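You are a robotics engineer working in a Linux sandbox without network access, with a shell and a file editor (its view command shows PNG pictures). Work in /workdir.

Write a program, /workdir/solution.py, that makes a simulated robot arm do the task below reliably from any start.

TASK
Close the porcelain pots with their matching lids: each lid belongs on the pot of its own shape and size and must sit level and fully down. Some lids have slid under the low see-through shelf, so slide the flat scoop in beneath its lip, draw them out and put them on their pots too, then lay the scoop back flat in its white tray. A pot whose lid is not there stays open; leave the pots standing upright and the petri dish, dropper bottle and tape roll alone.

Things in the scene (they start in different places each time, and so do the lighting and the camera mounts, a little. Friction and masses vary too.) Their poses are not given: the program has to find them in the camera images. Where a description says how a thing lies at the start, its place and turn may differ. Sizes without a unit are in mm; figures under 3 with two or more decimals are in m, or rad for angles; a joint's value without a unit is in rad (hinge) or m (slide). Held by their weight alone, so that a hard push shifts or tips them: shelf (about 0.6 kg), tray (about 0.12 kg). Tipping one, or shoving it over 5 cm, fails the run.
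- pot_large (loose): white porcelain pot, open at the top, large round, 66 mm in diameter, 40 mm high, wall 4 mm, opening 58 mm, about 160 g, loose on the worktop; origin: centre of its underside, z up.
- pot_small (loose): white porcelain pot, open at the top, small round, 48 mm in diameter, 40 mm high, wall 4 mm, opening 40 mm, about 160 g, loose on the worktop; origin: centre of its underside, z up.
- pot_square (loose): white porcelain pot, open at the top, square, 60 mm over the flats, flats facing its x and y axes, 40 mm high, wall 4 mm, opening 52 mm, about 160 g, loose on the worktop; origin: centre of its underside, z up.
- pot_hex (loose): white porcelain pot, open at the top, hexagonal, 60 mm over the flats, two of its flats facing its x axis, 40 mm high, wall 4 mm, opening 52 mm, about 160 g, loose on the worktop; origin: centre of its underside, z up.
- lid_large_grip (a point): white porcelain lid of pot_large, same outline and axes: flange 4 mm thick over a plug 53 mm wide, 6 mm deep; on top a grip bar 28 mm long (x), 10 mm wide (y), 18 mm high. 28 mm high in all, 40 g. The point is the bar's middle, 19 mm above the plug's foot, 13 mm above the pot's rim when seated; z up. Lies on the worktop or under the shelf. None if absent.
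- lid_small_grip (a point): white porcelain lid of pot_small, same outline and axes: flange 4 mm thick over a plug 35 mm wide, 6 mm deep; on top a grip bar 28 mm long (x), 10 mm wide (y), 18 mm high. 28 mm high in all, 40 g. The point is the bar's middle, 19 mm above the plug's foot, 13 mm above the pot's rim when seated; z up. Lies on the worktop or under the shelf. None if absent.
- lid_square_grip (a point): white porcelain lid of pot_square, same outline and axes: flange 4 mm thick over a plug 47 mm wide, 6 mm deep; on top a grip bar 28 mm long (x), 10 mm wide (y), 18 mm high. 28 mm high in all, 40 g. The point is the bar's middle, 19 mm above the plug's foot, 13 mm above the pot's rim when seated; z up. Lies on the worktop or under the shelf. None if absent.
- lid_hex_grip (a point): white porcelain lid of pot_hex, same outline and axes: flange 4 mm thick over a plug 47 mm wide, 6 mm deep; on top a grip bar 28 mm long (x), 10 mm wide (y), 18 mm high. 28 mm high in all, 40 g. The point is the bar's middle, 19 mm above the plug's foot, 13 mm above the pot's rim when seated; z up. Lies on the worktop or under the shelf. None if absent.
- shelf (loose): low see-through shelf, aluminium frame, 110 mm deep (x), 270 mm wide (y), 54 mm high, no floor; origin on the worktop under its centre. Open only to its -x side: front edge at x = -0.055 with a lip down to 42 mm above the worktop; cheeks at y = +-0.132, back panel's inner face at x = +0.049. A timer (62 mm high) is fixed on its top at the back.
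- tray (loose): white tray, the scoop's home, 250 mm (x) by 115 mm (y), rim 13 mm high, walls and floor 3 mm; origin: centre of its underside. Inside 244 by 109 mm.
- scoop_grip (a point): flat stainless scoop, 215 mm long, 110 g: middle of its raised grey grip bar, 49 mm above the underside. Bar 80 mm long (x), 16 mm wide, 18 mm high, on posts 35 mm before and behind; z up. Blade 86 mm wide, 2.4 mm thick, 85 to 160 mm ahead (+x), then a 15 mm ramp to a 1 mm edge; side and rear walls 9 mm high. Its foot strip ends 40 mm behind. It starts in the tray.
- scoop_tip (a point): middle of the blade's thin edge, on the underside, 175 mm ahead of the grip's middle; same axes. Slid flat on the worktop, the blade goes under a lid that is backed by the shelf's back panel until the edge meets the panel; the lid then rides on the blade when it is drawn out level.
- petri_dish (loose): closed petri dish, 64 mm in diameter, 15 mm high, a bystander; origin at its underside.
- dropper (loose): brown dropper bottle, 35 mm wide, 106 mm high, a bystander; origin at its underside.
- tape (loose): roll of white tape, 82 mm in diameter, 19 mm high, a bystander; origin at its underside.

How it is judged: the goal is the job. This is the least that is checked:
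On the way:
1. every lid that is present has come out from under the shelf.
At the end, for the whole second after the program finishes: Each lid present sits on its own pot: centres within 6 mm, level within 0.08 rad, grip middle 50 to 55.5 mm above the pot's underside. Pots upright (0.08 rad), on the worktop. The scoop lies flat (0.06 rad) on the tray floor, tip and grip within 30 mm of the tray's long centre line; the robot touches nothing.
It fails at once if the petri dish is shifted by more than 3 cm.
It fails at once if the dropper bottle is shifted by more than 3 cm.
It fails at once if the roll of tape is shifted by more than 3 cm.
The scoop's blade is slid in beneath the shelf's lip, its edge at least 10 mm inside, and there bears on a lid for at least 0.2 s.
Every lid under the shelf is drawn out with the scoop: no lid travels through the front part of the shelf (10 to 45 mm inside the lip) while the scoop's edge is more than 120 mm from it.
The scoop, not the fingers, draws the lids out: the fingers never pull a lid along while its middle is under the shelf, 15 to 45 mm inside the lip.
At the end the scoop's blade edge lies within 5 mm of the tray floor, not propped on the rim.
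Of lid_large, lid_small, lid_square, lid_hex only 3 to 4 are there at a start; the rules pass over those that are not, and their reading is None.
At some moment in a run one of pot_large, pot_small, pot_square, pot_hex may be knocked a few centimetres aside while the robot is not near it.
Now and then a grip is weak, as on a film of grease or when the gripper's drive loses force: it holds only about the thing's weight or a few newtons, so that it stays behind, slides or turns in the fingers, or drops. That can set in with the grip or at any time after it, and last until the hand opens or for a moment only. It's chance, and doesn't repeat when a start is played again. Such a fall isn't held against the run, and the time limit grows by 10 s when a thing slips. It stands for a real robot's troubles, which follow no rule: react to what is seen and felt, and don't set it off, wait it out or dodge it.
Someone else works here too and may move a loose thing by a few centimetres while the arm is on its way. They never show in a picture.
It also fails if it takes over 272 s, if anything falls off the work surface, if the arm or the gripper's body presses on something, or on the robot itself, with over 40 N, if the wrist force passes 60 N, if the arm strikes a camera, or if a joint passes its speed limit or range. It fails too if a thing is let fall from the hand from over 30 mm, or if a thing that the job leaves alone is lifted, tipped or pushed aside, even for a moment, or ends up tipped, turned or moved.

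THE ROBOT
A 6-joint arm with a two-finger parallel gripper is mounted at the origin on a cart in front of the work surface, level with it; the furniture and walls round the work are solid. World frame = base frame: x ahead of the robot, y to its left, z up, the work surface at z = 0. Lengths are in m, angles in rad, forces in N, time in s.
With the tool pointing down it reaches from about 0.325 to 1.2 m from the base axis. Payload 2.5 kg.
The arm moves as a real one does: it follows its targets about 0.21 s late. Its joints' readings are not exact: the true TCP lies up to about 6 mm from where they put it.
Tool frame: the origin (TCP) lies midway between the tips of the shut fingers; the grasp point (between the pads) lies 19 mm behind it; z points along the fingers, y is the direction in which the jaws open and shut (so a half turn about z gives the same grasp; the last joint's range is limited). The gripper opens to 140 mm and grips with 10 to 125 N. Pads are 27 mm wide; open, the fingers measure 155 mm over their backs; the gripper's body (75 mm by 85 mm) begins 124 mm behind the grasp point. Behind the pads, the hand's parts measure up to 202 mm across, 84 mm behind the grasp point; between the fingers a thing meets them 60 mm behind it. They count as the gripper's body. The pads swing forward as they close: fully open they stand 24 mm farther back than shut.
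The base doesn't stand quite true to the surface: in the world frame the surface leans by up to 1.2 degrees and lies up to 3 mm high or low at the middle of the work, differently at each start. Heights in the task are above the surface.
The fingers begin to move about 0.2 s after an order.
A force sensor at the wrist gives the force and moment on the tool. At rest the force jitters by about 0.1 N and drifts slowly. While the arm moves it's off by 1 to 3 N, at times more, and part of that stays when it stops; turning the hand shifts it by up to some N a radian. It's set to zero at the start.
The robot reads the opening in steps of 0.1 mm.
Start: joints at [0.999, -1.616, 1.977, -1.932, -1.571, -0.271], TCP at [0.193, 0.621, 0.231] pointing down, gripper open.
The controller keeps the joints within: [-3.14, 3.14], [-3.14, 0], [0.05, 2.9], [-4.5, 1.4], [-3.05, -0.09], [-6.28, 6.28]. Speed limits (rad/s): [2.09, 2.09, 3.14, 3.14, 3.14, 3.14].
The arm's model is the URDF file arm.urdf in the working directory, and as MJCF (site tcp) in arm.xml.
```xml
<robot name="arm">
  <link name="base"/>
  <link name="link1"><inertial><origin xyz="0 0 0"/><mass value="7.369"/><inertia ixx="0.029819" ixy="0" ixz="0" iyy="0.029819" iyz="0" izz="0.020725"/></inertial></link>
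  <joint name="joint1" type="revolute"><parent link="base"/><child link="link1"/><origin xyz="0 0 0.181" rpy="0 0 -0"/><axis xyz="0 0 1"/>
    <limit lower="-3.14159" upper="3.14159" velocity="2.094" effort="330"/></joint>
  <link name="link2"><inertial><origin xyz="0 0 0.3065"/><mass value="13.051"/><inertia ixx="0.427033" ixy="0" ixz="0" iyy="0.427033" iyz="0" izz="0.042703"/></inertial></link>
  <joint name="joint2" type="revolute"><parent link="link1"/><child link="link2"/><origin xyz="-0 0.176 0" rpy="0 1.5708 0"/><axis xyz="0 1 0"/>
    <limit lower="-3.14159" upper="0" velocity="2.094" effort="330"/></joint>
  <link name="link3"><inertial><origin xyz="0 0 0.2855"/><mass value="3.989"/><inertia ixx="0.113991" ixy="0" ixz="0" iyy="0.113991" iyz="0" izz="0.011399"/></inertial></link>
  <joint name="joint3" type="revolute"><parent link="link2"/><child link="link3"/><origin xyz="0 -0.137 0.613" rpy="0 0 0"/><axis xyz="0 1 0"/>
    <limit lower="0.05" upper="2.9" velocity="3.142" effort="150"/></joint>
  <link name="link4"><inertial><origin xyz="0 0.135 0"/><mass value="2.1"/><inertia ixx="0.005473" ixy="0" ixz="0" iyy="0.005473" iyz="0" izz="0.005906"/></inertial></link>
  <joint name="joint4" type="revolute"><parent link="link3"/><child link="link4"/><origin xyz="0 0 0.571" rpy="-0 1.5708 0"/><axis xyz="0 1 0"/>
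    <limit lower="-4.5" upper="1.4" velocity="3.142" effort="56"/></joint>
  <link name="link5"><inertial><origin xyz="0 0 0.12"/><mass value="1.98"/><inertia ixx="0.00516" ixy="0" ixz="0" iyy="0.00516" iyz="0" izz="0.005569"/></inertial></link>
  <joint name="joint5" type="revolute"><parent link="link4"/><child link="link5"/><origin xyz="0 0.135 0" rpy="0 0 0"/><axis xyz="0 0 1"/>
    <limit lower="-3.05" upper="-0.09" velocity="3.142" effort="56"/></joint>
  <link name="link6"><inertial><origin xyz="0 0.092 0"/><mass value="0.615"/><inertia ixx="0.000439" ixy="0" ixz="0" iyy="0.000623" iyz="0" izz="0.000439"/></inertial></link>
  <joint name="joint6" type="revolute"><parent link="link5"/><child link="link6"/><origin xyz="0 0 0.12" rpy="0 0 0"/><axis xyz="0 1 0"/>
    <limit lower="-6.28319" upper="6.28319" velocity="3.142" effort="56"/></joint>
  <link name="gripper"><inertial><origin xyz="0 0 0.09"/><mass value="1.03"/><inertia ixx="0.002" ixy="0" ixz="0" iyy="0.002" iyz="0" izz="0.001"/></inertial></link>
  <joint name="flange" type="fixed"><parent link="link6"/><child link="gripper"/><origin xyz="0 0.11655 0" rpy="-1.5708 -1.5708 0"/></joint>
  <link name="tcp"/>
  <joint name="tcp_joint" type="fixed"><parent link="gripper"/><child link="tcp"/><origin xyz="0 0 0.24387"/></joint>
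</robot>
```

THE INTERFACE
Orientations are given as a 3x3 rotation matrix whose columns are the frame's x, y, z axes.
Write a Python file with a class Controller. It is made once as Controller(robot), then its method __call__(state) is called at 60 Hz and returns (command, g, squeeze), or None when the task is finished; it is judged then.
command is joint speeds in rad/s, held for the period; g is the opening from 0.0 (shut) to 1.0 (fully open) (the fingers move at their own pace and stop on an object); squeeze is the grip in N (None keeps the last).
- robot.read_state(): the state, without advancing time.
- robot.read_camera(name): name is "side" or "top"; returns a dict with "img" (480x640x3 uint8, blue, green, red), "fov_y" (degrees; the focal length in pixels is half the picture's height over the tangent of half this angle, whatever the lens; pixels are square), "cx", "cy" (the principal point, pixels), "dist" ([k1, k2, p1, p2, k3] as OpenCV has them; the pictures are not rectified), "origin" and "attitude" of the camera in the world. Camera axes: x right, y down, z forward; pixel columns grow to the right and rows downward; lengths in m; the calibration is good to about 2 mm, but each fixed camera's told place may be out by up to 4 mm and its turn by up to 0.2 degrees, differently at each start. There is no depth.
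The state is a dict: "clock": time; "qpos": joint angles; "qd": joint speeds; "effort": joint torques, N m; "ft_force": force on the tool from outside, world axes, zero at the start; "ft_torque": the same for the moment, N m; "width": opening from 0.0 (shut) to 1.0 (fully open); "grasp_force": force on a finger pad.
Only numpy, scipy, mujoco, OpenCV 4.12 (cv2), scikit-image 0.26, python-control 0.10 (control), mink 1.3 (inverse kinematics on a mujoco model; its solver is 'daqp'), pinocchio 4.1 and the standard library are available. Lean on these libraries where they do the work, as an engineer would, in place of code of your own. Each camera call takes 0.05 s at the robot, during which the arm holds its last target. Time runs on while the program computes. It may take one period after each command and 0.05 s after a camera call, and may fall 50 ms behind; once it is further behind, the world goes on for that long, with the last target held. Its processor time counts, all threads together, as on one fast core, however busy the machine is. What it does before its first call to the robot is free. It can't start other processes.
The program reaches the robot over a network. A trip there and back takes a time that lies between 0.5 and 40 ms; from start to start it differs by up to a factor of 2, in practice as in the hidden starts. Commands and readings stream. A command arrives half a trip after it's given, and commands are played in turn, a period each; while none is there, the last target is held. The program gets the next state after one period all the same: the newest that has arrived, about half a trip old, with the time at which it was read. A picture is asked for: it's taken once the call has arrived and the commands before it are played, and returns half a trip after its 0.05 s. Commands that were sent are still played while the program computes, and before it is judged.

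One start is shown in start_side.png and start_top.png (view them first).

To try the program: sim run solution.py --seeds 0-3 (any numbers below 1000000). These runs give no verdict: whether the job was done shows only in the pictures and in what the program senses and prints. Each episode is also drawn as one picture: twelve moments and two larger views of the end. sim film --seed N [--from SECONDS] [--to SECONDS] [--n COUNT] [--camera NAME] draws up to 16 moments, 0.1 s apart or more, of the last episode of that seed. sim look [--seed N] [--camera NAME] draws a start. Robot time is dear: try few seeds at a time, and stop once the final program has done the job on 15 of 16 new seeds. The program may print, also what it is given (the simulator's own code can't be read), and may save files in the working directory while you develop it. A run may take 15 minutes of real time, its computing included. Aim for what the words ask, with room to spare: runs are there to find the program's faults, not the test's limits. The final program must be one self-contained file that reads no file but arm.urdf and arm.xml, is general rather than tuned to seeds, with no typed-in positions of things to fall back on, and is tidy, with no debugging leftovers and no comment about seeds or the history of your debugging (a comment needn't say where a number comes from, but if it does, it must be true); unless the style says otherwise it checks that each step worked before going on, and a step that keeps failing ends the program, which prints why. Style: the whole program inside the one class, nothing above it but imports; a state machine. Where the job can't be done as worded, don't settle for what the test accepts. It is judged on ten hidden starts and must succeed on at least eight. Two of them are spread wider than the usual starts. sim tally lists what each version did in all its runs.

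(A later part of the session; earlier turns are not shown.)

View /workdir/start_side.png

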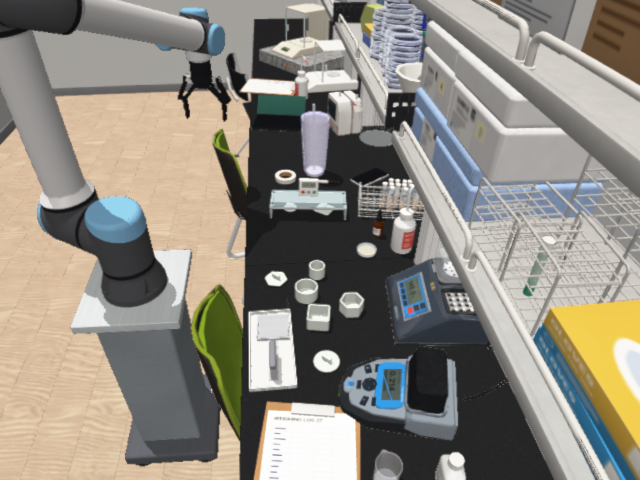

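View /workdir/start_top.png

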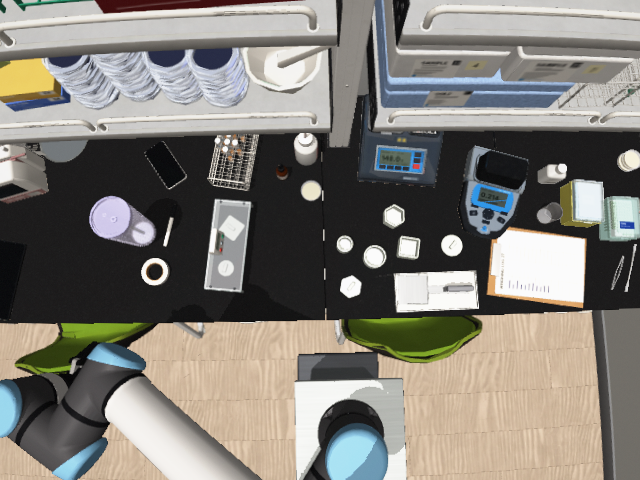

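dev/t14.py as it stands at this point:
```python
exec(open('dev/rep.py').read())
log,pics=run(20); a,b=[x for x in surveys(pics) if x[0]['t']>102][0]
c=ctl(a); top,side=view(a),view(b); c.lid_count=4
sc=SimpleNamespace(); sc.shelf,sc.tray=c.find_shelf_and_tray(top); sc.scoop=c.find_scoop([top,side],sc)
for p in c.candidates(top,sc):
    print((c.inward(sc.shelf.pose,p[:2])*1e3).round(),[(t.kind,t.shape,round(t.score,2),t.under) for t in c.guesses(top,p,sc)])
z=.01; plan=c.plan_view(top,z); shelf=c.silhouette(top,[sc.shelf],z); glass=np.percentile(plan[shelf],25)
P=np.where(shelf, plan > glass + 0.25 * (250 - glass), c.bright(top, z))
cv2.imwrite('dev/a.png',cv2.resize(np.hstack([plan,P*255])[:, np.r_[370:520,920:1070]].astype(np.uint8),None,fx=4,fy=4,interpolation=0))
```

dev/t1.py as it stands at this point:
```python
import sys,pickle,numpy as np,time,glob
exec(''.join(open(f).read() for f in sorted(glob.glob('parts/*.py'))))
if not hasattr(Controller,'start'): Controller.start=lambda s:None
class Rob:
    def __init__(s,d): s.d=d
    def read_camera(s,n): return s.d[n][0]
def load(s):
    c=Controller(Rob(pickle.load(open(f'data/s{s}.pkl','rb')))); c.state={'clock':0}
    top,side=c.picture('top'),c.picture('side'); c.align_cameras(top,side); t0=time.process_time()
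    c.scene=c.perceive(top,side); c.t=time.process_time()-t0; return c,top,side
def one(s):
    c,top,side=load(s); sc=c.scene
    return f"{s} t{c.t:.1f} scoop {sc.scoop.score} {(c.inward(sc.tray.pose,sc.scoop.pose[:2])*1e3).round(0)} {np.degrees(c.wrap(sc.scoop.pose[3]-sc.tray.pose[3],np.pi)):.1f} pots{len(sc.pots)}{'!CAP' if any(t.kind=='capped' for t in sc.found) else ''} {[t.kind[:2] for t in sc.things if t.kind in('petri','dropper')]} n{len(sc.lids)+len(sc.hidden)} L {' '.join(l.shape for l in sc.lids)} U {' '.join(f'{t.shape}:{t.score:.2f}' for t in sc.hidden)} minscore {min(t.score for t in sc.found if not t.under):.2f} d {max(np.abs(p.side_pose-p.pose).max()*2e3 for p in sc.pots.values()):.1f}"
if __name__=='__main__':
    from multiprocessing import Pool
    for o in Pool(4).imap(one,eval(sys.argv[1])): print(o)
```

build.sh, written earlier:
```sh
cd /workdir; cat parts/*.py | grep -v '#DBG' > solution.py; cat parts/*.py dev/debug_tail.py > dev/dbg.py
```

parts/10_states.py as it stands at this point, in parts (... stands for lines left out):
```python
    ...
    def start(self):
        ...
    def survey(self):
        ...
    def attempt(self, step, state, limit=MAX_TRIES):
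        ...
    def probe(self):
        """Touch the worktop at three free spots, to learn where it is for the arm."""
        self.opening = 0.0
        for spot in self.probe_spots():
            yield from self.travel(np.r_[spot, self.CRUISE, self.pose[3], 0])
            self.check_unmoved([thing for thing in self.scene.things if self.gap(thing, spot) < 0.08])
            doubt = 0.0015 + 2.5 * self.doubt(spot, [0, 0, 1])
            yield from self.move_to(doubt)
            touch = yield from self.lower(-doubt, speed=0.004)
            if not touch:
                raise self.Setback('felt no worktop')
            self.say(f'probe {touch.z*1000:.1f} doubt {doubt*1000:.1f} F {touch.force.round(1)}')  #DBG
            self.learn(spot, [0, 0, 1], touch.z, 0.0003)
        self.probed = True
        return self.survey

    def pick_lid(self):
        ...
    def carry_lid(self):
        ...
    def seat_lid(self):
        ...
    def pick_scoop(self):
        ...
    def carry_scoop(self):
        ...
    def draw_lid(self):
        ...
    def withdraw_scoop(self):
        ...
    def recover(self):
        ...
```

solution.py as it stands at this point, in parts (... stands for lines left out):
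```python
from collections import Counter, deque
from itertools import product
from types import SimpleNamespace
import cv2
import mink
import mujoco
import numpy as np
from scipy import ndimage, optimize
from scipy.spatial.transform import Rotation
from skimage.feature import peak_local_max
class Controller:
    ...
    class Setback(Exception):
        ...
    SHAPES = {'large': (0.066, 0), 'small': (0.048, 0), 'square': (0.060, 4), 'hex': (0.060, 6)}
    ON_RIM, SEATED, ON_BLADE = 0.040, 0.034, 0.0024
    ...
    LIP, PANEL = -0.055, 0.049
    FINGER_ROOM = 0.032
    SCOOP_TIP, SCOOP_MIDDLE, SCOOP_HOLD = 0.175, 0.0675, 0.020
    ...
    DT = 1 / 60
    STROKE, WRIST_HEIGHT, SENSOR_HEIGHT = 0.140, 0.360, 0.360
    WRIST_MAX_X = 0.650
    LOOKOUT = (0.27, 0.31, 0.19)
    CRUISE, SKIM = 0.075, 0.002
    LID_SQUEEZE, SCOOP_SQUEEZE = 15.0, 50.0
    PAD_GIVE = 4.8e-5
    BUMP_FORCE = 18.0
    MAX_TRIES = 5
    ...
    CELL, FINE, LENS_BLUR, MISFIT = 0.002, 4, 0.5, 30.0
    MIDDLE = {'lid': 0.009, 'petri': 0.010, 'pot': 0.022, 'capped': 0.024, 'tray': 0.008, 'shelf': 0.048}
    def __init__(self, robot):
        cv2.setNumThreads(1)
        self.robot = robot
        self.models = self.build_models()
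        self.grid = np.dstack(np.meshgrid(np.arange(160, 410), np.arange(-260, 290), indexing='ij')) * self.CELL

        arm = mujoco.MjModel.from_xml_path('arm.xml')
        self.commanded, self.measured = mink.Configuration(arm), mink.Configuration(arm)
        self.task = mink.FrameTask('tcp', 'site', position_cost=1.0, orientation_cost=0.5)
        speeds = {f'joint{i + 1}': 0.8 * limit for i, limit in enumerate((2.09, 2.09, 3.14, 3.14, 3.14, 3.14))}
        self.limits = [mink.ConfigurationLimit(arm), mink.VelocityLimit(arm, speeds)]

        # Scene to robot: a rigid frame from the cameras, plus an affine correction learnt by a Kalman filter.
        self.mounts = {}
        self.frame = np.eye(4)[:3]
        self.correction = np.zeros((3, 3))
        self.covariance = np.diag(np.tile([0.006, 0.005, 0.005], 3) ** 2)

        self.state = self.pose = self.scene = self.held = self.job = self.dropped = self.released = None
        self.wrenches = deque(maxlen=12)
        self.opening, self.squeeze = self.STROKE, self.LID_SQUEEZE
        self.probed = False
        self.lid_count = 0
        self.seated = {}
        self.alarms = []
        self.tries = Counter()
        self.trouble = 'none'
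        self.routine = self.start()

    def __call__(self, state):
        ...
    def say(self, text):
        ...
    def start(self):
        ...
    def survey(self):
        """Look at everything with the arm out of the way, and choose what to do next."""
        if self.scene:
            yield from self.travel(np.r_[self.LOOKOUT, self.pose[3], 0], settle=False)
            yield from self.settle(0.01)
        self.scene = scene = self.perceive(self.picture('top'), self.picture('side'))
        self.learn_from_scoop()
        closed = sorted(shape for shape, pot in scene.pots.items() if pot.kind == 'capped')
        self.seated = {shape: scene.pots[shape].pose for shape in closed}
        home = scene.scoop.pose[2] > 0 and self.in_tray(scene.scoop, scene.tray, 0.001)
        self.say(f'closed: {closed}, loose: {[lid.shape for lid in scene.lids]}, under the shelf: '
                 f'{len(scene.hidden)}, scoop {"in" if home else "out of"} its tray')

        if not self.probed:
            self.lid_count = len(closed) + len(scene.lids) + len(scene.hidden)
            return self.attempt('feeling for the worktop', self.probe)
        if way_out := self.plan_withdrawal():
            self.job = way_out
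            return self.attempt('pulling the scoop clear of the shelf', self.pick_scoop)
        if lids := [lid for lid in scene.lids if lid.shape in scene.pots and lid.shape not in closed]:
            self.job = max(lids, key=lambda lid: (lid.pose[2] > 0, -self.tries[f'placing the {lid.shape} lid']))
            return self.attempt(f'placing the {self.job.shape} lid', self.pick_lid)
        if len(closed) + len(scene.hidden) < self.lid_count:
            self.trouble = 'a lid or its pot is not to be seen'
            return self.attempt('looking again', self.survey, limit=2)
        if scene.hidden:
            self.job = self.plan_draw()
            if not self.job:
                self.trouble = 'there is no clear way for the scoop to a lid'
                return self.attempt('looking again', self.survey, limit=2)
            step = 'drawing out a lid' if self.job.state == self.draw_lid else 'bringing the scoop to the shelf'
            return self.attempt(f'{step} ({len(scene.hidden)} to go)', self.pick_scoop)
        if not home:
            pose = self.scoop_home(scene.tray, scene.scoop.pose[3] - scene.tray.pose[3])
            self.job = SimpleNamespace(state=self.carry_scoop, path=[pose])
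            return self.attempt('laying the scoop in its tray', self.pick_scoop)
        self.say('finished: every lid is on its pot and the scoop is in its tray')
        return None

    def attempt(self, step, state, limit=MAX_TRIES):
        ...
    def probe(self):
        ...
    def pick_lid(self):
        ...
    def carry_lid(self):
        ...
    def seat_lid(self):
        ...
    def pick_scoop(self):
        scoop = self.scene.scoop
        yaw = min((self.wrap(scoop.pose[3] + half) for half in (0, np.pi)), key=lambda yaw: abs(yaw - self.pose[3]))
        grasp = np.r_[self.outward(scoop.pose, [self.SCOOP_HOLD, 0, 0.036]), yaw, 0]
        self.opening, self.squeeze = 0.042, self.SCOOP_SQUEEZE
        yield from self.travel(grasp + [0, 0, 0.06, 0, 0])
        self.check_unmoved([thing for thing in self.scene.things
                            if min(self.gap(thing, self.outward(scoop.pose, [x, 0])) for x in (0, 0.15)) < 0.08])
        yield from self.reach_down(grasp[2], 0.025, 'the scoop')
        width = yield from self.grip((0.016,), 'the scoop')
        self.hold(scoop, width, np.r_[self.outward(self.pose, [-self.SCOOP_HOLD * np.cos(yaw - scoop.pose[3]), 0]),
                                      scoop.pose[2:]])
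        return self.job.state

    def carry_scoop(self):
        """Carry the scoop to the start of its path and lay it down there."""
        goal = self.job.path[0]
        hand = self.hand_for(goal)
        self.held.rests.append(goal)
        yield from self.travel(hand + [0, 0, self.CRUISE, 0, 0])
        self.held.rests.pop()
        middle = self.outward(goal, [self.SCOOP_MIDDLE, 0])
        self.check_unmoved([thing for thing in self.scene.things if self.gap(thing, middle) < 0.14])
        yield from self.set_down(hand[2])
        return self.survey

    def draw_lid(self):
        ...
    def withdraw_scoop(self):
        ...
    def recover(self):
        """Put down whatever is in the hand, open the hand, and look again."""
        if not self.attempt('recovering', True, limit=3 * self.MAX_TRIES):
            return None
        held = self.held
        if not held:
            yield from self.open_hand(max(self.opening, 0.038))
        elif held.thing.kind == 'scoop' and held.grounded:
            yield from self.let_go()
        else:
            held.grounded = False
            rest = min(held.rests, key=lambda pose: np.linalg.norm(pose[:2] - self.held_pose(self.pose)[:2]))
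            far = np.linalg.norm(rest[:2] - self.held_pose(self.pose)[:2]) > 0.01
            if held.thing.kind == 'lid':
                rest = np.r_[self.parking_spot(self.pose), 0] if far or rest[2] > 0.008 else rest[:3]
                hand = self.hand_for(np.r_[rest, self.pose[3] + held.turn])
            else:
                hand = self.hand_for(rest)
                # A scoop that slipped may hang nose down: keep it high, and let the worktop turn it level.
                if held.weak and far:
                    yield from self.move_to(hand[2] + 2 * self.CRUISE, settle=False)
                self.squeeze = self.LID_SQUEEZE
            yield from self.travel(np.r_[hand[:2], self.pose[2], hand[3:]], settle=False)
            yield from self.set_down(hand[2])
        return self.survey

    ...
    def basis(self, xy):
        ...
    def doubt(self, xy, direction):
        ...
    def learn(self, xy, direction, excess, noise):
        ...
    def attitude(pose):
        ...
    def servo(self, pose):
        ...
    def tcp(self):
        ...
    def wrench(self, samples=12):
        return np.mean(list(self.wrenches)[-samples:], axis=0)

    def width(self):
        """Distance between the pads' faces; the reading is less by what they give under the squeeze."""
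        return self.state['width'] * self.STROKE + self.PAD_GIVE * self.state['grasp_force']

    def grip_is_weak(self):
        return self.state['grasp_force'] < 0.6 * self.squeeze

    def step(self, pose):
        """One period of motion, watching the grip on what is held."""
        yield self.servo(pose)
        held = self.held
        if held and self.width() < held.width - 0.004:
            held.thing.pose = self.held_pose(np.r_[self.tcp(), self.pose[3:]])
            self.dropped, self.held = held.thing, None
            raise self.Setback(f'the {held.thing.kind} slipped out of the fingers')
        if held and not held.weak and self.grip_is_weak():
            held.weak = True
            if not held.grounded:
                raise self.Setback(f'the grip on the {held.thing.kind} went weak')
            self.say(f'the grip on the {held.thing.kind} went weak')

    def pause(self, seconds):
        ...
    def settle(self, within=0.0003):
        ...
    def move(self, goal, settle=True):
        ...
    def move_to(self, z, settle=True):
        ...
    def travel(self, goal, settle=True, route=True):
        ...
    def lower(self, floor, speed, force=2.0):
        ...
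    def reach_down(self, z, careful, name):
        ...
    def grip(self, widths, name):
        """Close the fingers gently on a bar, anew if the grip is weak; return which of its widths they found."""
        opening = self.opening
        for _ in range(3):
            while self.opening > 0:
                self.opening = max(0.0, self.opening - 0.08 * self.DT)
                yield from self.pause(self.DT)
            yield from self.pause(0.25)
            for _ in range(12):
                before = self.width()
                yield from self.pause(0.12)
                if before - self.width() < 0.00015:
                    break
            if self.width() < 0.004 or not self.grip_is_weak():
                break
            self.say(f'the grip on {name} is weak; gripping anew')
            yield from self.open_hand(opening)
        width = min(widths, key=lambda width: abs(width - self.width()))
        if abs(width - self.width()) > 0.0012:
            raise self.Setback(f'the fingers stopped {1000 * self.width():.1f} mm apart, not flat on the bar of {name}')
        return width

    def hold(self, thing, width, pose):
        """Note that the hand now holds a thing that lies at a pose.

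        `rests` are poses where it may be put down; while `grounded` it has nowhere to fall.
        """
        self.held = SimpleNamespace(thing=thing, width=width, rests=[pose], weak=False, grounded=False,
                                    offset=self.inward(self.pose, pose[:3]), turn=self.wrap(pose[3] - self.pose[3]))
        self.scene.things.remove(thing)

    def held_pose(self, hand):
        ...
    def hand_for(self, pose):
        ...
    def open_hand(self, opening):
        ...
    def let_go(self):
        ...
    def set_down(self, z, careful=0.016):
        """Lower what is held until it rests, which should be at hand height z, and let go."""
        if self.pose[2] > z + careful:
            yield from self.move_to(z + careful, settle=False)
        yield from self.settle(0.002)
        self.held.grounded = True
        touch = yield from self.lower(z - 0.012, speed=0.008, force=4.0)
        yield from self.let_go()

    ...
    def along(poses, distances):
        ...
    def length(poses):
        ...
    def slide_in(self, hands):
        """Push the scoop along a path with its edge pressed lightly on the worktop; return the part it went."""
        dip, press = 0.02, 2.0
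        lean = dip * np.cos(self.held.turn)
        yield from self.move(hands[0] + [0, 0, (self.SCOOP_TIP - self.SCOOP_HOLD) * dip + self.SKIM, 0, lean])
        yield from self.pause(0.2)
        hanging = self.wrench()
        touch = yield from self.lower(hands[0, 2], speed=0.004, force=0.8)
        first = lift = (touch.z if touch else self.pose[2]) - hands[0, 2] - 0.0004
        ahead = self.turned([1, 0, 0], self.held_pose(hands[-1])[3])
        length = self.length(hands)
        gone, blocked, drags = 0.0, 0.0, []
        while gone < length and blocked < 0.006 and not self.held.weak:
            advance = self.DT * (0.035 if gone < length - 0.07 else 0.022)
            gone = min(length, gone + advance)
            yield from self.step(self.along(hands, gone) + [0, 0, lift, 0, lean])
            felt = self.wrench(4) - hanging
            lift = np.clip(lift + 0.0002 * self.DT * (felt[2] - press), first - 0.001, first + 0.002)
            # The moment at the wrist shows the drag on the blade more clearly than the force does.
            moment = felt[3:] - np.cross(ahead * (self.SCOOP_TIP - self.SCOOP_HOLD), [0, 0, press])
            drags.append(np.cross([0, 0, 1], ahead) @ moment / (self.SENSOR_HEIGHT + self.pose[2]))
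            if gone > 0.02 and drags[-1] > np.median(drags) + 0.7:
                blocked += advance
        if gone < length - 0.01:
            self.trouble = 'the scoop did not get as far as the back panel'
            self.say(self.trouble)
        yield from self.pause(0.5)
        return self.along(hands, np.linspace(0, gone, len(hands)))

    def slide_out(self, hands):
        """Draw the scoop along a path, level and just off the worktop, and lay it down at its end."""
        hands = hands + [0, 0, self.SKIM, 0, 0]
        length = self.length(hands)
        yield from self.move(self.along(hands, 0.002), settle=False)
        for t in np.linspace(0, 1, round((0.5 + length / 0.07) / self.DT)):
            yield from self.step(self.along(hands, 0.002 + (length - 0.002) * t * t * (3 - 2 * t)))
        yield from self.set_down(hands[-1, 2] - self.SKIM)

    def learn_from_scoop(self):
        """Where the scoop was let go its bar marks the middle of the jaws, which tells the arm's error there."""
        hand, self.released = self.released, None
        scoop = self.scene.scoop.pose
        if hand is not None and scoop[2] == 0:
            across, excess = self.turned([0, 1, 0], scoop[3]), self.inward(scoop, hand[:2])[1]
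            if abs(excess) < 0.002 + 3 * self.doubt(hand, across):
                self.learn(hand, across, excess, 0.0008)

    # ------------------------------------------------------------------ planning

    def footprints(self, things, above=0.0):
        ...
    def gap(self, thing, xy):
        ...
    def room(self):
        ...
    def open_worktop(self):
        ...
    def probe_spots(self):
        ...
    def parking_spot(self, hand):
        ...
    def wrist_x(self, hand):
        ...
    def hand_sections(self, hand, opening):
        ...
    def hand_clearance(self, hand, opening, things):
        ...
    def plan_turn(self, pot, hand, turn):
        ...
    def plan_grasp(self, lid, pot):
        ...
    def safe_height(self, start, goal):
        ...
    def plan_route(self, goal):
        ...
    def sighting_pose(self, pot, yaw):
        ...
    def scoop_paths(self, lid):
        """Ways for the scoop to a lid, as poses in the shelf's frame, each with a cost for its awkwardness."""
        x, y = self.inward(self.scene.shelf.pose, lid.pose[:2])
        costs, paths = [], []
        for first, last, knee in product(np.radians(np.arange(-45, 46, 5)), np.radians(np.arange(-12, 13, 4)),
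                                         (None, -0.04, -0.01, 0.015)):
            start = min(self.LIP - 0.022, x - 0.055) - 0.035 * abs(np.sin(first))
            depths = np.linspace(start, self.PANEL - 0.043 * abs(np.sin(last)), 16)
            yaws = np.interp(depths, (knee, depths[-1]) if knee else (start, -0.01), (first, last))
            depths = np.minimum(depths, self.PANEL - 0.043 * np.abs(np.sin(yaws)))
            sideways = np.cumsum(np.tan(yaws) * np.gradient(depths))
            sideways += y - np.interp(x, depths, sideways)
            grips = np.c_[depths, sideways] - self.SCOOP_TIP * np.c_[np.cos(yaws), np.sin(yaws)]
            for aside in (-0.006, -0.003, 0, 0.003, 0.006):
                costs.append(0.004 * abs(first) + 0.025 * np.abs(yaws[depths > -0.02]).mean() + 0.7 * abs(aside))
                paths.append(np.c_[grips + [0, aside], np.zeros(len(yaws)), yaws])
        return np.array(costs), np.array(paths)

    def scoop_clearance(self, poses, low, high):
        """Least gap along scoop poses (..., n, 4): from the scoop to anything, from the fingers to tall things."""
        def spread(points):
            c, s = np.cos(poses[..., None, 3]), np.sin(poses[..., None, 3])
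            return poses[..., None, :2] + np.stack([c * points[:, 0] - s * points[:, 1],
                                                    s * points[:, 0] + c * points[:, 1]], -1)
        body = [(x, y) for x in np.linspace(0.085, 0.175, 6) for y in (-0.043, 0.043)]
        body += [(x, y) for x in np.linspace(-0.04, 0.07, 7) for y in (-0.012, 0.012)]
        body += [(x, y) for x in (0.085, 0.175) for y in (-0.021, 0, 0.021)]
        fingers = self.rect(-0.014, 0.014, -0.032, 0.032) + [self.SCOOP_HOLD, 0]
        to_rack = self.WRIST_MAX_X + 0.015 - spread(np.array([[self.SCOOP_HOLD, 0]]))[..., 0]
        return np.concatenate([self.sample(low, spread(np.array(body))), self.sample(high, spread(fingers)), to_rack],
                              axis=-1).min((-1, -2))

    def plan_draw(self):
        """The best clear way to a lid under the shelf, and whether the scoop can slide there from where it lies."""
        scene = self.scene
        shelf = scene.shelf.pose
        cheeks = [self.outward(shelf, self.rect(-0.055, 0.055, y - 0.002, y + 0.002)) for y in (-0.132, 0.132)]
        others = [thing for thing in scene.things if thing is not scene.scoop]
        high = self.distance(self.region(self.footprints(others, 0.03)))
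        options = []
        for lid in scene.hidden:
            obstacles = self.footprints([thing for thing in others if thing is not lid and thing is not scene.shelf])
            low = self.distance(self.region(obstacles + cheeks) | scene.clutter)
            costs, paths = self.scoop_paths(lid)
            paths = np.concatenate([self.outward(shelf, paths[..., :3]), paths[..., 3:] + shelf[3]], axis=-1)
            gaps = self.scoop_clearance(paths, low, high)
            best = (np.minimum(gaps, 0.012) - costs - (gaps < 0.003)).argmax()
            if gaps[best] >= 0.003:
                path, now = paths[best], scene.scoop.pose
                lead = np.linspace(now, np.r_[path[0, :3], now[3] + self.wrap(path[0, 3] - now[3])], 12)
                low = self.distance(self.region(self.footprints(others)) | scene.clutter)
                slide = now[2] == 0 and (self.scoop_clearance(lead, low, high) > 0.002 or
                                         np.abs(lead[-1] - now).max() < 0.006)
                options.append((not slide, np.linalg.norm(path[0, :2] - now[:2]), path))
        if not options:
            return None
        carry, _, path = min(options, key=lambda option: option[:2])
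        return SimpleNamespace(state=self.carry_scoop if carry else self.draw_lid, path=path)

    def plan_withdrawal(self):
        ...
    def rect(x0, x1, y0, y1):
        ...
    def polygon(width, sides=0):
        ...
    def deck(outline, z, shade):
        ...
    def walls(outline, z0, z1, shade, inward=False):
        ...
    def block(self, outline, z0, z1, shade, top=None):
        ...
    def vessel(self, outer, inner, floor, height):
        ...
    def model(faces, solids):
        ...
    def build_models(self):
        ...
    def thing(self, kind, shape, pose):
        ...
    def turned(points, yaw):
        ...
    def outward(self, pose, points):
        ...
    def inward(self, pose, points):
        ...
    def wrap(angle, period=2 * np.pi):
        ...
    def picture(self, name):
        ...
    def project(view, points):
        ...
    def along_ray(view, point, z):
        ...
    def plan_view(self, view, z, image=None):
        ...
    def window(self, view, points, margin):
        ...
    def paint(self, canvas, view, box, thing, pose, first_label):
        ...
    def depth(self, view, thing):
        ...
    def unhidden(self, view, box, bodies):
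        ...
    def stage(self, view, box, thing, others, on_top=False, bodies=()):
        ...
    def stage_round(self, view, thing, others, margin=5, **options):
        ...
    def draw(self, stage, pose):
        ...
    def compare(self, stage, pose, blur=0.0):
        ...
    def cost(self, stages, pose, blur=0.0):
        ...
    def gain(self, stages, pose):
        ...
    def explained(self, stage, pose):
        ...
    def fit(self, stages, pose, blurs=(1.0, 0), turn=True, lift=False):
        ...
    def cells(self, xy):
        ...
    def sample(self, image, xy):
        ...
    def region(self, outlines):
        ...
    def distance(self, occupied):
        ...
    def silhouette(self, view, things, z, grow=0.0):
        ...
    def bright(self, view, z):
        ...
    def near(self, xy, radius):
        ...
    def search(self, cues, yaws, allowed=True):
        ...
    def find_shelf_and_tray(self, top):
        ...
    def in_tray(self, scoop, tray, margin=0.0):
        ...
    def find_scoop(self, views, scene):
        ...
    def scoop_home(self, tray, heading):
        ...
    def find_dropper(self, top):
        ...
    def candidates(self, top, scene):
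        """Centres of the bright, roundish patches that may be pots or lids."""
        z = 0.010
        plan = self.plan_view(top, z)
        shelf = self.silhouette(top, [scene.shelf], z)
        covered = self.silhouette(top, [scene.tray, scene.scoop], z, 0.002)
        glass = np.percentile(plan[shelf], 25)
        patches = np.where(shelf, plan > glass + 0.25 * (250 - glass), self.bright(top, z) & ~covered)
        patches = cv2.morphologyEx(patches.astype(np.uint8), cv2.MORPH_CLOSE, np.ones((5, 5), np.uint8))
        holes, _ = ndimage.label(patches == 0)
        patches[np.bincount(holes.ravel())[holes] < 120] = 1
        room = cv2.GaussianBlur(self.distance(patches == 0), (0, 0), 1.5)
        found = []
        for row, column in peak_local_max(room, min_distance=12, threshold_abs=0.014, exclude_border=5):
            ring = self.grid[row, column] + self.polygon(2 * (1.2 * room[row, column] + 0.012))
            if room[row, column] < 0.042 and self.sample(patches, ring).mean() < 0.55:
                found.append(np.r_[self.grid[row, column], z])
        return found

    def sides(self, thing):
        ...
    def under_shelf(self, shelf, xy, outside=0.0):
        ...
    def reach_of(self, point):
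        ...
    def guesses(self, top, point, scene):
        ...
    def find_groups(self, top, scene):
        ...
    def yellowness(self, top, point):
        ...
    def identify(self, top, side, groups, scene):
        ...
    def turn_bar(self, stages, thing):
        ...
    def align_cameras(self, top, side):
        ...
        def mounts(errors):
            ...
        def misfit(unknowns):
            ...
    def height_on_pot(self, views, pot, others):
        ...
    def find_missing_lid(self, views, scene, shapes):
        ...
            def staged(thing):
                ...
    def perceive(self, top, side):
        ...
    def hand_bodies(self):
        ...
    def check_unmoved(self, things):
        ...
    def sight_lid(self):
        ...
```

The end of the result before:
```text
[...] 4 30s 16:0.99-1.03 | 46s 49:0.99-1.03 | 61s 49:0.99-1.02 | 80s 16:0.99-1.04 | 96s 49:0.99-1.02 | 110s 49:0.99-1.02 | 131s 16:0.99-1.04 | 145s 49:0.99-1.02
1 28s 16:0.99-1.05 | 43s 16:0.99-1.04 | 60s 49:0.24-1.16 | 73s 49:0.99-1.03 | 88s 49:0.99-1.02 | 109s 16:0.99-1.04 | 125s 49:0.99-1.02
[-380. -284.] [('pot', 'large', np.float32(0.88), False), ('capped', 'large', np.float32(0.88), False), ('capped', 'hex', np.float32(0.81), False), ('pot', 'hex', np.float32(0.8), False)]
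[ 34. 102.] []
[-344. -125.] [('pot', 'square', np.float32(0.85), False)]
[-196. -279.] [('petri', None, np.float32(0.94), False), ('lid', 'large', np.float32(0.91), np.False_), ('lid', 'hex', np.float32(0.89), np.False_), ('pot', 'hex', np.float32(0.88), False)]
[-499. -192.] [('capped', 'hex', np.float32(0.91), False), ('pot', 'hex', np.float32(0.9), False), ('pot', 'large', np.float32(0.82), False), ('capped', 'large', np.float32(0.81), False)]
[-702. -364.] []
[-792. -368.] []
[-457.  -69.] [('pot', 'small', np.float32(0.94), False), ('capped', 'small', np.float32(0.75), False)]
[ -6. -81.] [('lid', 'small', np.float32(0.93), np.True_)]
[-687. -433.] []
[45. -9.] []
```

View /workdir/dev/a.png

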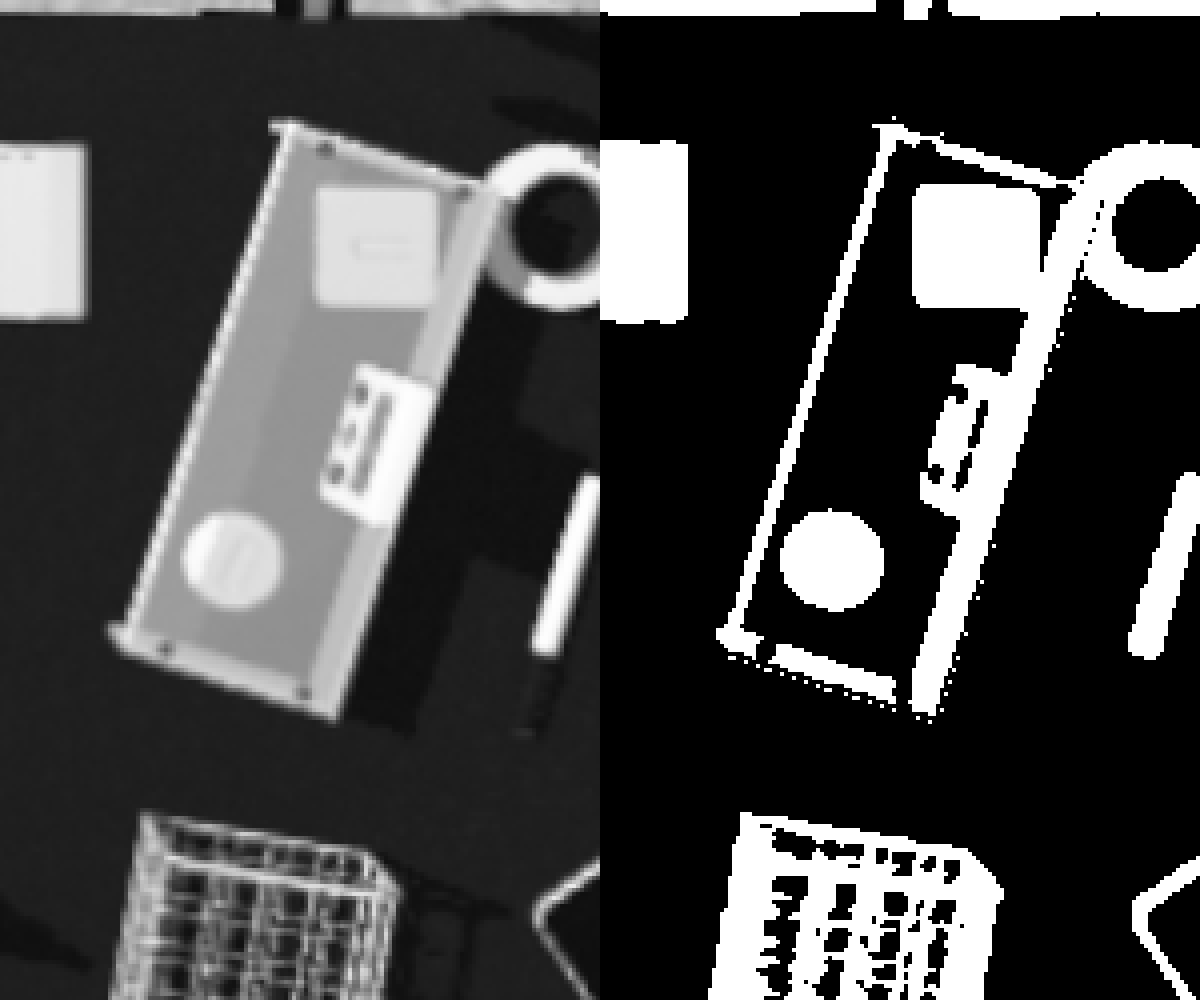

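```bash
cd /workdir && cat > /tmp/e.py <<'E'
exec(open('/workdir/dev/ed.py').read())
# planner
sub(p,"""        costs, paths = [], []
        for first""","""        aim = np.clip(y, -0.081, 0.081)  # The blade must pass inside the cheeks.
        play = 0.037 - self.SHAPES[lid.shape][0] / 2
        costs, paths = [], []
        for first""")
sub(p,"sideways += y - np.interp(x, depths, sideways)","sideways += aim - np.interp(x, depths, sideways)")
sub(p,"""                costs.append(0.004 * abs(first) + 0.025 * np.abs(yaws[depths > -0.02]).mean() + 0.7 * abs(aside))
""","""                miss = abs(aim + aside - y)
                costs.append(0.004 * abs(first) + 0.025 * np.abs(yaws[depths > -0.02]).mean()
                             + 0.7 * miss + max(0, miss - play))
""")
sub(p,"for x in (0.085, 0.175) for y in (-0.021, 0, 0.021)]","for x in (0.085, 0.175) for y in np.linspace(-0.03, 0.03, 5)]")
sub(p,"""        cheeks = [self.outward(shelf, self.rect(-0.055, 0.055, y - 0.002, y + 0.002)) for y in (-0.132, 0.132)]
""","""        # The cheeks are taken to be thick, so that the blade cannot straddle one.
        cheeks = [self.outward(shelf, self.rect(self.LIP, self.PANEL, side * 0.130, side * 0.160)) for side in (-1, 1)]
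""")
sub(p,"best = (np.minimum(gaps, 0.012) - costs - (gaps < 0.003)).argmax()","best = (np.minimum(gaps, 0.012) + np.minimum(gaps, 0.005) - costs - (gaps < 0.003)).argmax()")
sub(p,"""            if gaps[best] >= 0.003:
""","""            self.say(f'plan {lid.shape} at {(1e3*self.inward(shelf,lid.pose[:2])).round()} gap {1e3*gaps[best]:.1f} yaw {np.degrees(paths[best][[0,-1],3]-shelf[3]).round()} tip {(1e3*self.inward(shelf,self.outward(paths[best][10],[.175,0]))).round()}')  #DBG
            if gaps[best] >= 0.003:
""")
# guard
cut(m,"        ahead = self.turned([1, 0, 0], self.held_pose(hands[-1])[3])","        if gone < length - 0.01:","""        length = self.length(hands)
        gone, blocked, usual = 0.0, 0.0, np.zeros(2)
        peak=0  #DBG
        while gone < length and blocked < 0.004 and not self.held.weak:
            advance = self.DT * (0.035 if gone < length - 0.07 else 0.022)
            gone = min(length, gone + advance)
            yield from self.step(self.along(hands, gone) + [0, 0, lift, 0, lean])
            felt = self.wrench(4) - hanging
            lift = np.clip(lift + 0.0002 * self.DT * (felt[2] - press), first - 0.001, first + 0.002)
            # The moment at the wrist shows a step in the drag on the blade more clearly than the force does.
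            change = felt[3:5] / (self.SENSOR_HEIGHT + self.pose[2]) - usual
            if gone>.02: peak=max(peak,np.linalg.norm(change))  #DBG
            if gone > 0.02 and np.linalg.norm(change) > 0.45:
                blocked += advance
            else:
                usual += (0.2 if gone < 0.02 else 0.02) * change
        self.say(f'slid {gone*1000:.0f}/{length*1000:.0f} blocked {blocked*1000:.1f} lift {first*1000:.1f}->{lift*1000:.1f} peak {peak:.2f}')  #DBG
""")
# grip watch
cut(m,"    def grip_is_weak","    def step","")
sub(m,"if held and not held.weak and self.grip_is_weak():","if held and not held.weak and self.state['grasp_force'] < 0.9 * min(held.force, self.squeeze):")
sub(m,"if self.width() < 0.004 or not self.grip_is_weak():","if self.width() < 0.004 or self.state['grasp_force'] > 0.6 * self.squeeze:")
sub(m,"""        self.held = SimpleNamespace(thing=thing, width=width, rests=[pose], weak=False, grounded=False,
                                    offset=self.inward(self.pose, pose[:3]), turn=self.wrap(pose[3] - self.pose[3]))
""","""        self.held = SimpleNamespace(thing=thing, width=width, force=self.state['grasp_force'], rests=[pose],
                                    offset=self.inward(self.pose, pose[:3]), turn=self.wrap(pose[3] - self.pose[3]),
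                                    weak=False, grounded=False)
""")
sub(m,'''"""Lower what is held until it rests, which should be at hand height z, and let go."""''','''"""Lower what is held until it rests and let go; return whether that was at hand height z, as it should be."""''')
sub(m,"""touch.force.round(1)}')  #DBG
        yield from self.let_go()
""","""touch.force.round(1)}')  #DBG
        yield from self.let_go()
        return touch is not None and abs(touch.z - z) < 0.003
""")
sub(st,"""        yield from self.set_down(hand[2])
        return self.survey

    def draw_lid""","""        self.scoop_flat = yield from self.set_down(hand[2])
        return self.survey

    def draw_lid""")
sub(st,"""        width = yield from self.grip((0.016,), 'the scoop')
""","""        self.scoop_flat = False
        width = yield from self.grip((0.016,), 'the scoop')
""")
sub(st,"home = scene.scoop.pose[2] > 0 and self.in_tray(scene.scoop, scene.tray, 0.001)","home = self.scoop_flat and self.in_tray(scene.scoop, scene.tray)")
sub(st,"""f'{len(scene.hidden)}, scoop {"in" if home else "out of"} its tray')""","""f'{len(scene.hidden)}, scoop {"" if home else "not "}seen to lie flat in its tray')""")
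sub(h,"        self.probed = False\n","        self.probed, self.scoop_flat = False, True\n")
# candidates
sub(v,"""        patches = np.where(shelf, plan > glass + 0.25 * (250 - glass), self.bright(top, z) & ~covered)
""","""        inside = self.region([self.outward(scene.shelf.pose, self.rect(2 * self.LIP, self.PANEL, -0.129, 0.129))])
        patches = np.where(shelf, inside & (plan > glass + 0.25 * (250 - glass)), self.bright(top, z) & ~covered)
""")
E
python /tmp/e.py && sh dev/build.sh && python dev/t14.py; grep -h "set down" logs/*.txt | awk '{printf "%s ", $6 $7}'; echo; OMP_NUM_THREADS=1 python dev/t1.py "range(72)" | cut -c1-200
```

```text
[-380. -284.] [('pot', 'large', np.float32(0.88), False), ('capped', 'large', np.float32(0.88), False), ('capped', 'hex', np.float32(0.81), False), ('pot', 'hex', np.float32(0.8), False)]
[-344. -125.] [('pot', 'square', np.float32(0.85), False)]
[-196. -279.] [('petri', None, np.float32(0.94), False), ('lid', 'large', np.float32(0.91), np.False_), ('lid', 'hex', np.float32(0.89), np.False_), ('pot', 'hex', np.float32(0.88), False)]
[-499. -192.] [('capped', 'hex', np.float32(0.91), False), ('pot', 'hex', np.float32(0.9), False), ('pot', 'large', np.float32(0.82), False), ('capped', 'large', np.float32(0.81), False)]
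[15. 91.] [('lid', 'square', np.float32(0.95), np.True_), ('lid', 'large', np.float32(0.78), np.True_), ('lid', 'hex', np.float32(0.79), np.True_)]
[-702. -364.] []
[-792. -368.] []
[-457.  -69.] [('pot', 'small', np.float32(0.94), False), ('capped', 'small', np.float32(0.75), False)]
[ -6. -81.] [('lid', 'small', np.float32(0.93), np.True_)]
[-687. -433.] []
0.1[-4.4 0.2[-3. 0.2[-3.1 6.4[-0.3 0.1[-2.9 2.0[-1.3 0.2[-1.6 0.3[-1.2 0.1[-2.5 0.2[-1.1 0.4[-0.7 0.1[-3.4 0.2[-2.3 0.3[-1.2 0.1[-2.2 0.2[-2.1 0.3[-2.4 0.5[-0.6 
0 t1.1 scoop (0.93, [1843, 1835]) [68. -4.] -1.6 pots4 ['pe', 'dr'] n4 L hex large U small:0.99 square:0.94 minscore 0.93 d 0.6
1 t1.1 scoop (0.93, [2230, 2221]) [67.  3.] -0.6 pots4 ['pe', 'dr'] n4 L square small U large:0.99 hex:0.96 minscore 0.89 d 0.3
2 t1.0 scoop (0.95, [1747, 1744]) [-72.   1.] -1.1 pots4 ['pe', 'dr'] n3 L hex U square:0.97 large:0.92 minscore 0.81 d 0.2
3 t1.1 scoop (0.95, [2191, 2208]) [63.  6.] 0.6 pots4 ['pe', 'dr'] n4 L square small U large:0.98 hex:0.68 minscore 0.93 d 0.9
4 t1.2 scoop (0.93, [1732, 1753]) [62. -1.] -0.5 pots4 ['pe', 'dr'] n3 L small U square:0.94 hex:0.85 minscore 0.89 d 0.5
5 t1.2 scoop (0.93, [1593, 1596]) [-75.   5.] -0.9 pots4 ['pe', 'dr'] n3 L square small U hex:0.95 minscore 0.86 d 0.3
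6 t1.3 scoop (0.95, [1419, 1420]) [65.  3.] 0.9 pots4 ['pe', 'dr'] n4 L small large U hex:0.97 square:0.96 minscore 0.94 d 0.7
7 t1.3 scoop (0.95, [2585, 2584]) [63.  0.] -0.7 pots4 ['pe', 'dr'] n4 L small hex U square:0.96 large:0.94 minscore 0.94 d 0.3
8 t1.2 scoop (0.93, [1258, 1263]) [74.  2.] -0.3 pots4 ['pe', 'dr'] n3 L large U small:0.98 square:0.92 minscore 0.94 d 0.2
9 t1.3 scoop (0.89, [1627, 1647]) [74. -2.] -2.8 pots4 ['pe', 'dr'] n3 L square small U large:0.98 minscore 0.89 d 0.5
10 t1.3 scoop (0.96, [2118, 2142]) [68. -4.] -0.1 pots4 ['pe', 'dr'] n3 L large hex U small:0.99 minscore 0.92 d 0.7
11 t1.3 scoop (0.91, [1416, 1413]) [64. -2.] 0.8 pots4 ['pe', 'dr'] n3 L hex small U large:0.98 minscore 0.87 d 0.7
12 t1.4 scoop (0.93, [1757, 1750]) [62. -3.] 0.9 pots4 ['pe', 'dr'] n4 L large small U hex:0.98 square:0.91 minscore 0.90 d 0.5
13 t1.3 scoop (0.95, [1775, 1780]) [-61.   5.] 1.9 pots4 ['pe', 'dr'] n4 L hex small U square:0.98 large:0.93 minscore 0.95 d 0.2
14 t1.3 scoop (0.87, [2376, 2364]) [68.  2.] -1.0 pots4 ['pe', 'dr'] n4 L large small U hex:0.98 square:0.81 minscore 0.89 d 0.2
15 t1.3 scoop (0.92, [1288, 1289]) [68. -5.] 2.0 pots4 ['pe', 'dr'] n3 L large small U hex:0.95 minscore 0.91 d 0.5
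16 t1.3 scoop (0.92, [1620, 1629]) [74. -5.] 0.8 pots4 ['pe', 'dr'] n4 L hex small U square:0.98 large:0.95 minscore 0.89 d 0.3
17 t1.3 scoop (0.92, [2353, 2370]) [64.  3.] -0.4 pots4 ['pe', 'dr'] n4 L small large U square:0.97 hex:0.89 minscore 0.89 d 0.2
18 t1.1 scoop (0.96, [2149, 2150]) [68.  6.] 2.0 pots4 ['pe', 'dr'] n3 L square U large:0.99 small:0.98 minscore 0.94 d 0.6
19 t1.2 scoop (0.92, [2256, 2253]) [71. -4.] 0.2 pots4 ['pe', 'dr'] n3 L square U small:0.98 large:0.98 minscore 0.90 d 0.7
20 t1.3 scoop (0.9, [1629, 1593]) [62.  6.] -3.4 pots4 ['pe', 'dr'] n4 L hex large U small:0.98 square:0.92 minscore 0.85 d 0.6
21 t1.2 scoop (0.93, [2349, 2358]) [-61.   2.] 1.0 pots4 ['pe', 'dr'] n3 L hex large U square:0.95 minscore 0.85 d 0.5
22 t1.2 scoop (0.93, [1406, 1406]) [74.  1.] -1.5 pots4 ['pe', 'dr'] n3 L small U large:0.98 square:0.86 minscore 0.93 d 0.4
23 t1.3 scoop (0.94, [1339, 1335]) [68.  0.] -1.0 pots4 ['pe', 'dr'] n3 L square small U hex:0.95 minscore 0.89 d 0.6
24 t1.3 scoop (0.81, [1148, 1145]) [-63.   5.] -0.6 pots4 ['pe', 'dr'] n3 L hex large U square:0.97 minscore 0.92 d 0.5
25 t1.4 scoop (0.92, [1210, 1203]) [67.  2.] 2.6 pots4 ['pe', 'dr'] n3 L large small U square:0.95 minscore 0.82 d 0.4
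26 t1.3 scoop (0.94, [2367, 2364]) [67.  7.] 0.5 pots4 ['pe', 'dr'] n4 L large hex U square:0.98 small:0.97 minscore 0.94 d 0.5
27 t1.2 scoop (0.92, [1345, 1357]) [70. -7.] -1.7 pots4 ['pe', 'dr'] n3 L large U small:0.99 hex:0.96 minscore 0.90 d 0.5
28 t1.3 scoop (0.9, [1504, 1507]) [67. -5.] 0.6 pots4 ['pe', 'dr'] n3 L large U small:0.98 hex:0.84 minscore 0.91 d 0.5
29 t1.2 scoop (0.91, [1741, 1749]) [74.  4.] 1.1 pots4 ['pe', 'dr'] n3 L hex square U small:0.98 minscore 0.93 d 0.5
30 t1.3 scoop (0.93, [1875, 1902]) [69. -2.] 0.7 pots4 ['pe', 'dr'] n4 L hex small U large:0.98 square:0.94 minscore 0.82 d 0.6
31 t1.2 scoop (0.86, [1392, 1400]) [60. -1.] 0.8 pots4 ['pe', 'dr'] n3 L hex square U small:0.91 minscore 0.83 d 0.6
32 t1.3 scoop (0.93, [1633, 1633]) [63.  2.] 0.6 pots4 ['pe', 'dr'] n3 L hex square U small:0.97 minscore 0.94 d 0.2
33 t1.3 scoop (0.92, [2282, 2297]) [71.  1.] -1.5 pots4 ['pe', 'dr'] n3 L large small U hex:0.98 minscore 0.88 d 0.7
34 t1.4 scoop (0.95, [2018, 2053]) [67. -6.] 0.6 pots4 ['pe', 'dr'] n4 L large small U square:0.98 hex:0.96 minscore 0.92 d 0.3
35 t1.2 scoop (0.95, [2344, 2349]) [63. -2.] -0.4 pots4 ['pe', 'dr'] n3 L large U hex:0.98 small:0.96 minscore 0.92 d 0.5
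36 t1.3 scoop (0.94, [1848, 1842]) [71.  3.] -0.6 pots4 ['pe', 'dr'] n4 L square hex U small:0.98 large:0.93 minscore 0.93 d 0.6
37 t1.3 scoop (0.95, [2575, 2575]) [-73.  -5.] 1.1 pots4 ['pe', 'dr'] n4 L hex small U square:0.97 large:0.83 minscore 0.92 d 0.9
38 t1.2 scoop (0.94, [1689, 1690]) [69.  0.] -1.7 pots4 ['pe', 'dr'] n3 L small U square:0.97 hex:0.85 minscore 0.91 d 0.6
39 t1.3 scoop (0.97, [1592, 1606]) [60.  0.] 1.8 pots4 ['pe', 'dr'] n4 L square small U large:0.99 hex:0.96 minscore 0.93 d 0.4
40 t1.4 scoop (0.94, [2162, 2158]) [67. -2.] -1.5 pots4 ['pe', 'dr'] n3 L square large U hex:0.67 minscore 0.92 d 0.9
41 t1.3 scoop (0.92, [2273, 2284]) [70. -1.] 1.8 pots4 ['pe', 'dr'] n4 L square small U hex:0.99 large:0.88 minscore 0.93 d 0.4
42 t1.3 scoop (0.9, [1988, 1993]) [74. -0.] 1.8 pots4 ['pe', 'dr'] n4 L hex square U small:0.98 large:0.85 minscore 0.89 d 0.4
43 t1.2 scoop (0.83, [2183, 2192]) [69.  3.] 2.5 pots4 ['pe', 'dr'] n3 L hex large U square:0.93 minscore 0.91 d 0.3
44 t1.2 scoop (0.92, [1426, 1421]) [65. -2.] 0.3 pots4 ['pe', 'dr'] n4 L small large U hex:0.98 square:0.95 minscore 0.82 d 0.4
45 t1.4 scoop (0.92, [2042, 2038]) [71. -3.] 2.3 pots4 ['pe', 'dr'] n4 L large hex U small:0.98 square:0.83 minscore 0.84 d 0.6
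46 t1.2 scoop (0.91, [1965, 1994]) [67. -1.] 0.7 pots4 ['pe', 'dr'] n4 L large square U small:0.98 hex:0.74 minscore 0.92 d 0.4
47 t1.1 scoop (0.94, [1714, 1707]) [68.  4.] 1.5 pots4 ['pe', 'dr'] n3 L small U hex:0.98 large:0.94 minscore 0.94 d 0.4
48 t1.2 scoop (0.93, [1919, 1915]) [64.  2.] -2.6 pots4 ['pe', 'dr'] n4 L hex large U small:0.98 square:0.84 minscore 0.84 d 0.4
49 t1.3 scoop (0.91, [2064, 2068]) [67.  8.] 1.6 pots4 ['pe', 'dr'] n3 L hex square U large:0.98 minscore 0.91 d 0.4
50 t1.3 scoop (0.96, [1390, 1393]) [71.  4.] 0.5 pots4 ['pe', 'dr'] n3 L large U small:0.97 hex:0.95 minscore 0.84 d 0.4
51 t1.3 scoop (0.93, [1795, 1777]) [69.  2.] 2.0 pots4 ['pe', 'dr'] n3 L hex large U small:0.96 minscore 0.94 d 0.4
52 t1.2 scoop (0.95, [1438, 1445]) [-73.   4.] 1.1 pots4 ['pe', 'dr'] n4 L large hex U small:0.99 square:0.98 minscore 0.90 d 0.4
53 t1.3 scoop (0.92, [2397, 2414]) [60. -5.] -1.4 pots4 ['pe', 'dr'] n4 L square small U hex:0.98 large:0.94 minscore 0.89 d 0.5
54 t1.3 scoop (0.95, [1584, 1588]) [61. -6.] 1.0 pots4 ['pe', 'dr'] n3 L large small U square:0.96 minscore 0.93 d 0.9
55 t1.4 scoop (0.9, [1930, 1944]) [74. -2.] -0.4 pots4 ['pe', 'dr'] n3 L large small U square:0.88 minscore 0.89 d 0.2
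56 t1.2 scoop (0.92, [1849, 1925]) [60. -3.] -1.2 pots4 ['pe', 'dr'] n3 L hex square small U  minscore 0.84 d 0.2
57 t1.2 scoop (0.92, [2098, 2097]) [70.  4.] 0.8 pots4 ['pe', 'dr'] n3 L small U large:0.99 hex:0.96 minscore 0.93 d 0.5
58 t1.2 scoop (0.95, [1979, 1990]) [67. -3.] -0.5 pots4 ['pe', 'dr'] n4 L hex small U large:0.98 square:0.96 minscore 0.83 d 0.3
59 t1.2 scoop (0.91, [1696, 1701]) [73. -4.] 1.2 pots4 ['pe', 'dr'] n3 L hex U large:0.96 small:0.89 minscore 0.94 d 0.1
60 t1.3 scoop (0.94, [2141, 2126]) [71. -1.] -3.6 pots4 ['pe', 'dr'] n3 L large small U square:0.97 minscore 0.87 d 0.3
61 t1.3 scoop (0.93, [1533, 1541]) [72. -2.] 0.7 pots4 ['pe', 'dr'] n4 L hex large U square:0.97 small:0.83 minscore 0.93 d 0.5
62 t1.2 scoop (0.95, [1276, 1270]) [64.  5.] -1.6 pots4 ['pe', 'dr'] n3 L large U hex:0.96 square:0.94 minscore 0.93 d 0.3
63 t1.2 scoop (0.91, [2427, 2478]) [69. -8.] -0.5 pots4 ['pe', 'dr'] n3 L square U hex:0.98 large:0.92 minscore 0.88 d 0.5
64 t1.2 scoop (0.92, [1272, 1275]) [73.  5.] -0.0 pots4 ['pe', 'dr'] n3 L small U hex:0.96 square:0.95 minscore 0.89 d 0.4
65 t1.1 scoop (0.94, [1894, 1894]) [-73.  -6.] -1.7 pots4 ['pe', 'dr'] n3 L square small U large:0.96 minscore 0.75 d 1.0
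66 t1.3 scoop (0.94, [1856, 1861]) [66. -2.] 1.3 pots4 ['pe', 'dr'] n3 L hex small U large:0.79 minscore 0.94 d 0.6
67 t1.3 scoop (0.94, [1460, 1466]) [75. -6.] -3.0 pots4 ['pe', 'dr'] n3 L hex U small:0.98 large:0.90 minscore 0.81 d 0.3
68 t1.3 scoop (0.94, [1201, 1207]) [66.  3.] 1.6 pots4 ['pe', 'dr'] n3 L hex U large:0.98 square:0.85 minscore 0.80 d 0.4
69 t1.4 scoop (0.94, [1859, 1860]) [75. -0.] 1.6 pots4 ['pe', 'dr'] n3 L large small U hex:0.88 minscore 0.90 d 0.3
70 t1.4 scoop (0.95, [1411, 1433]) [-65.  -5.] -1.1 pots4 ['pe', 'dr'] n4 L small hex U large:0.99 square:0.95 minscore 0.91 d 0.7
71 t1.3 scoop (0.96, [1700, 1712]) [66.  5.] -1.0 pots4 ['pe', 'dr'] n3 L square U large:0.98 small:0.98 minscore 0.91 d 0.3
```

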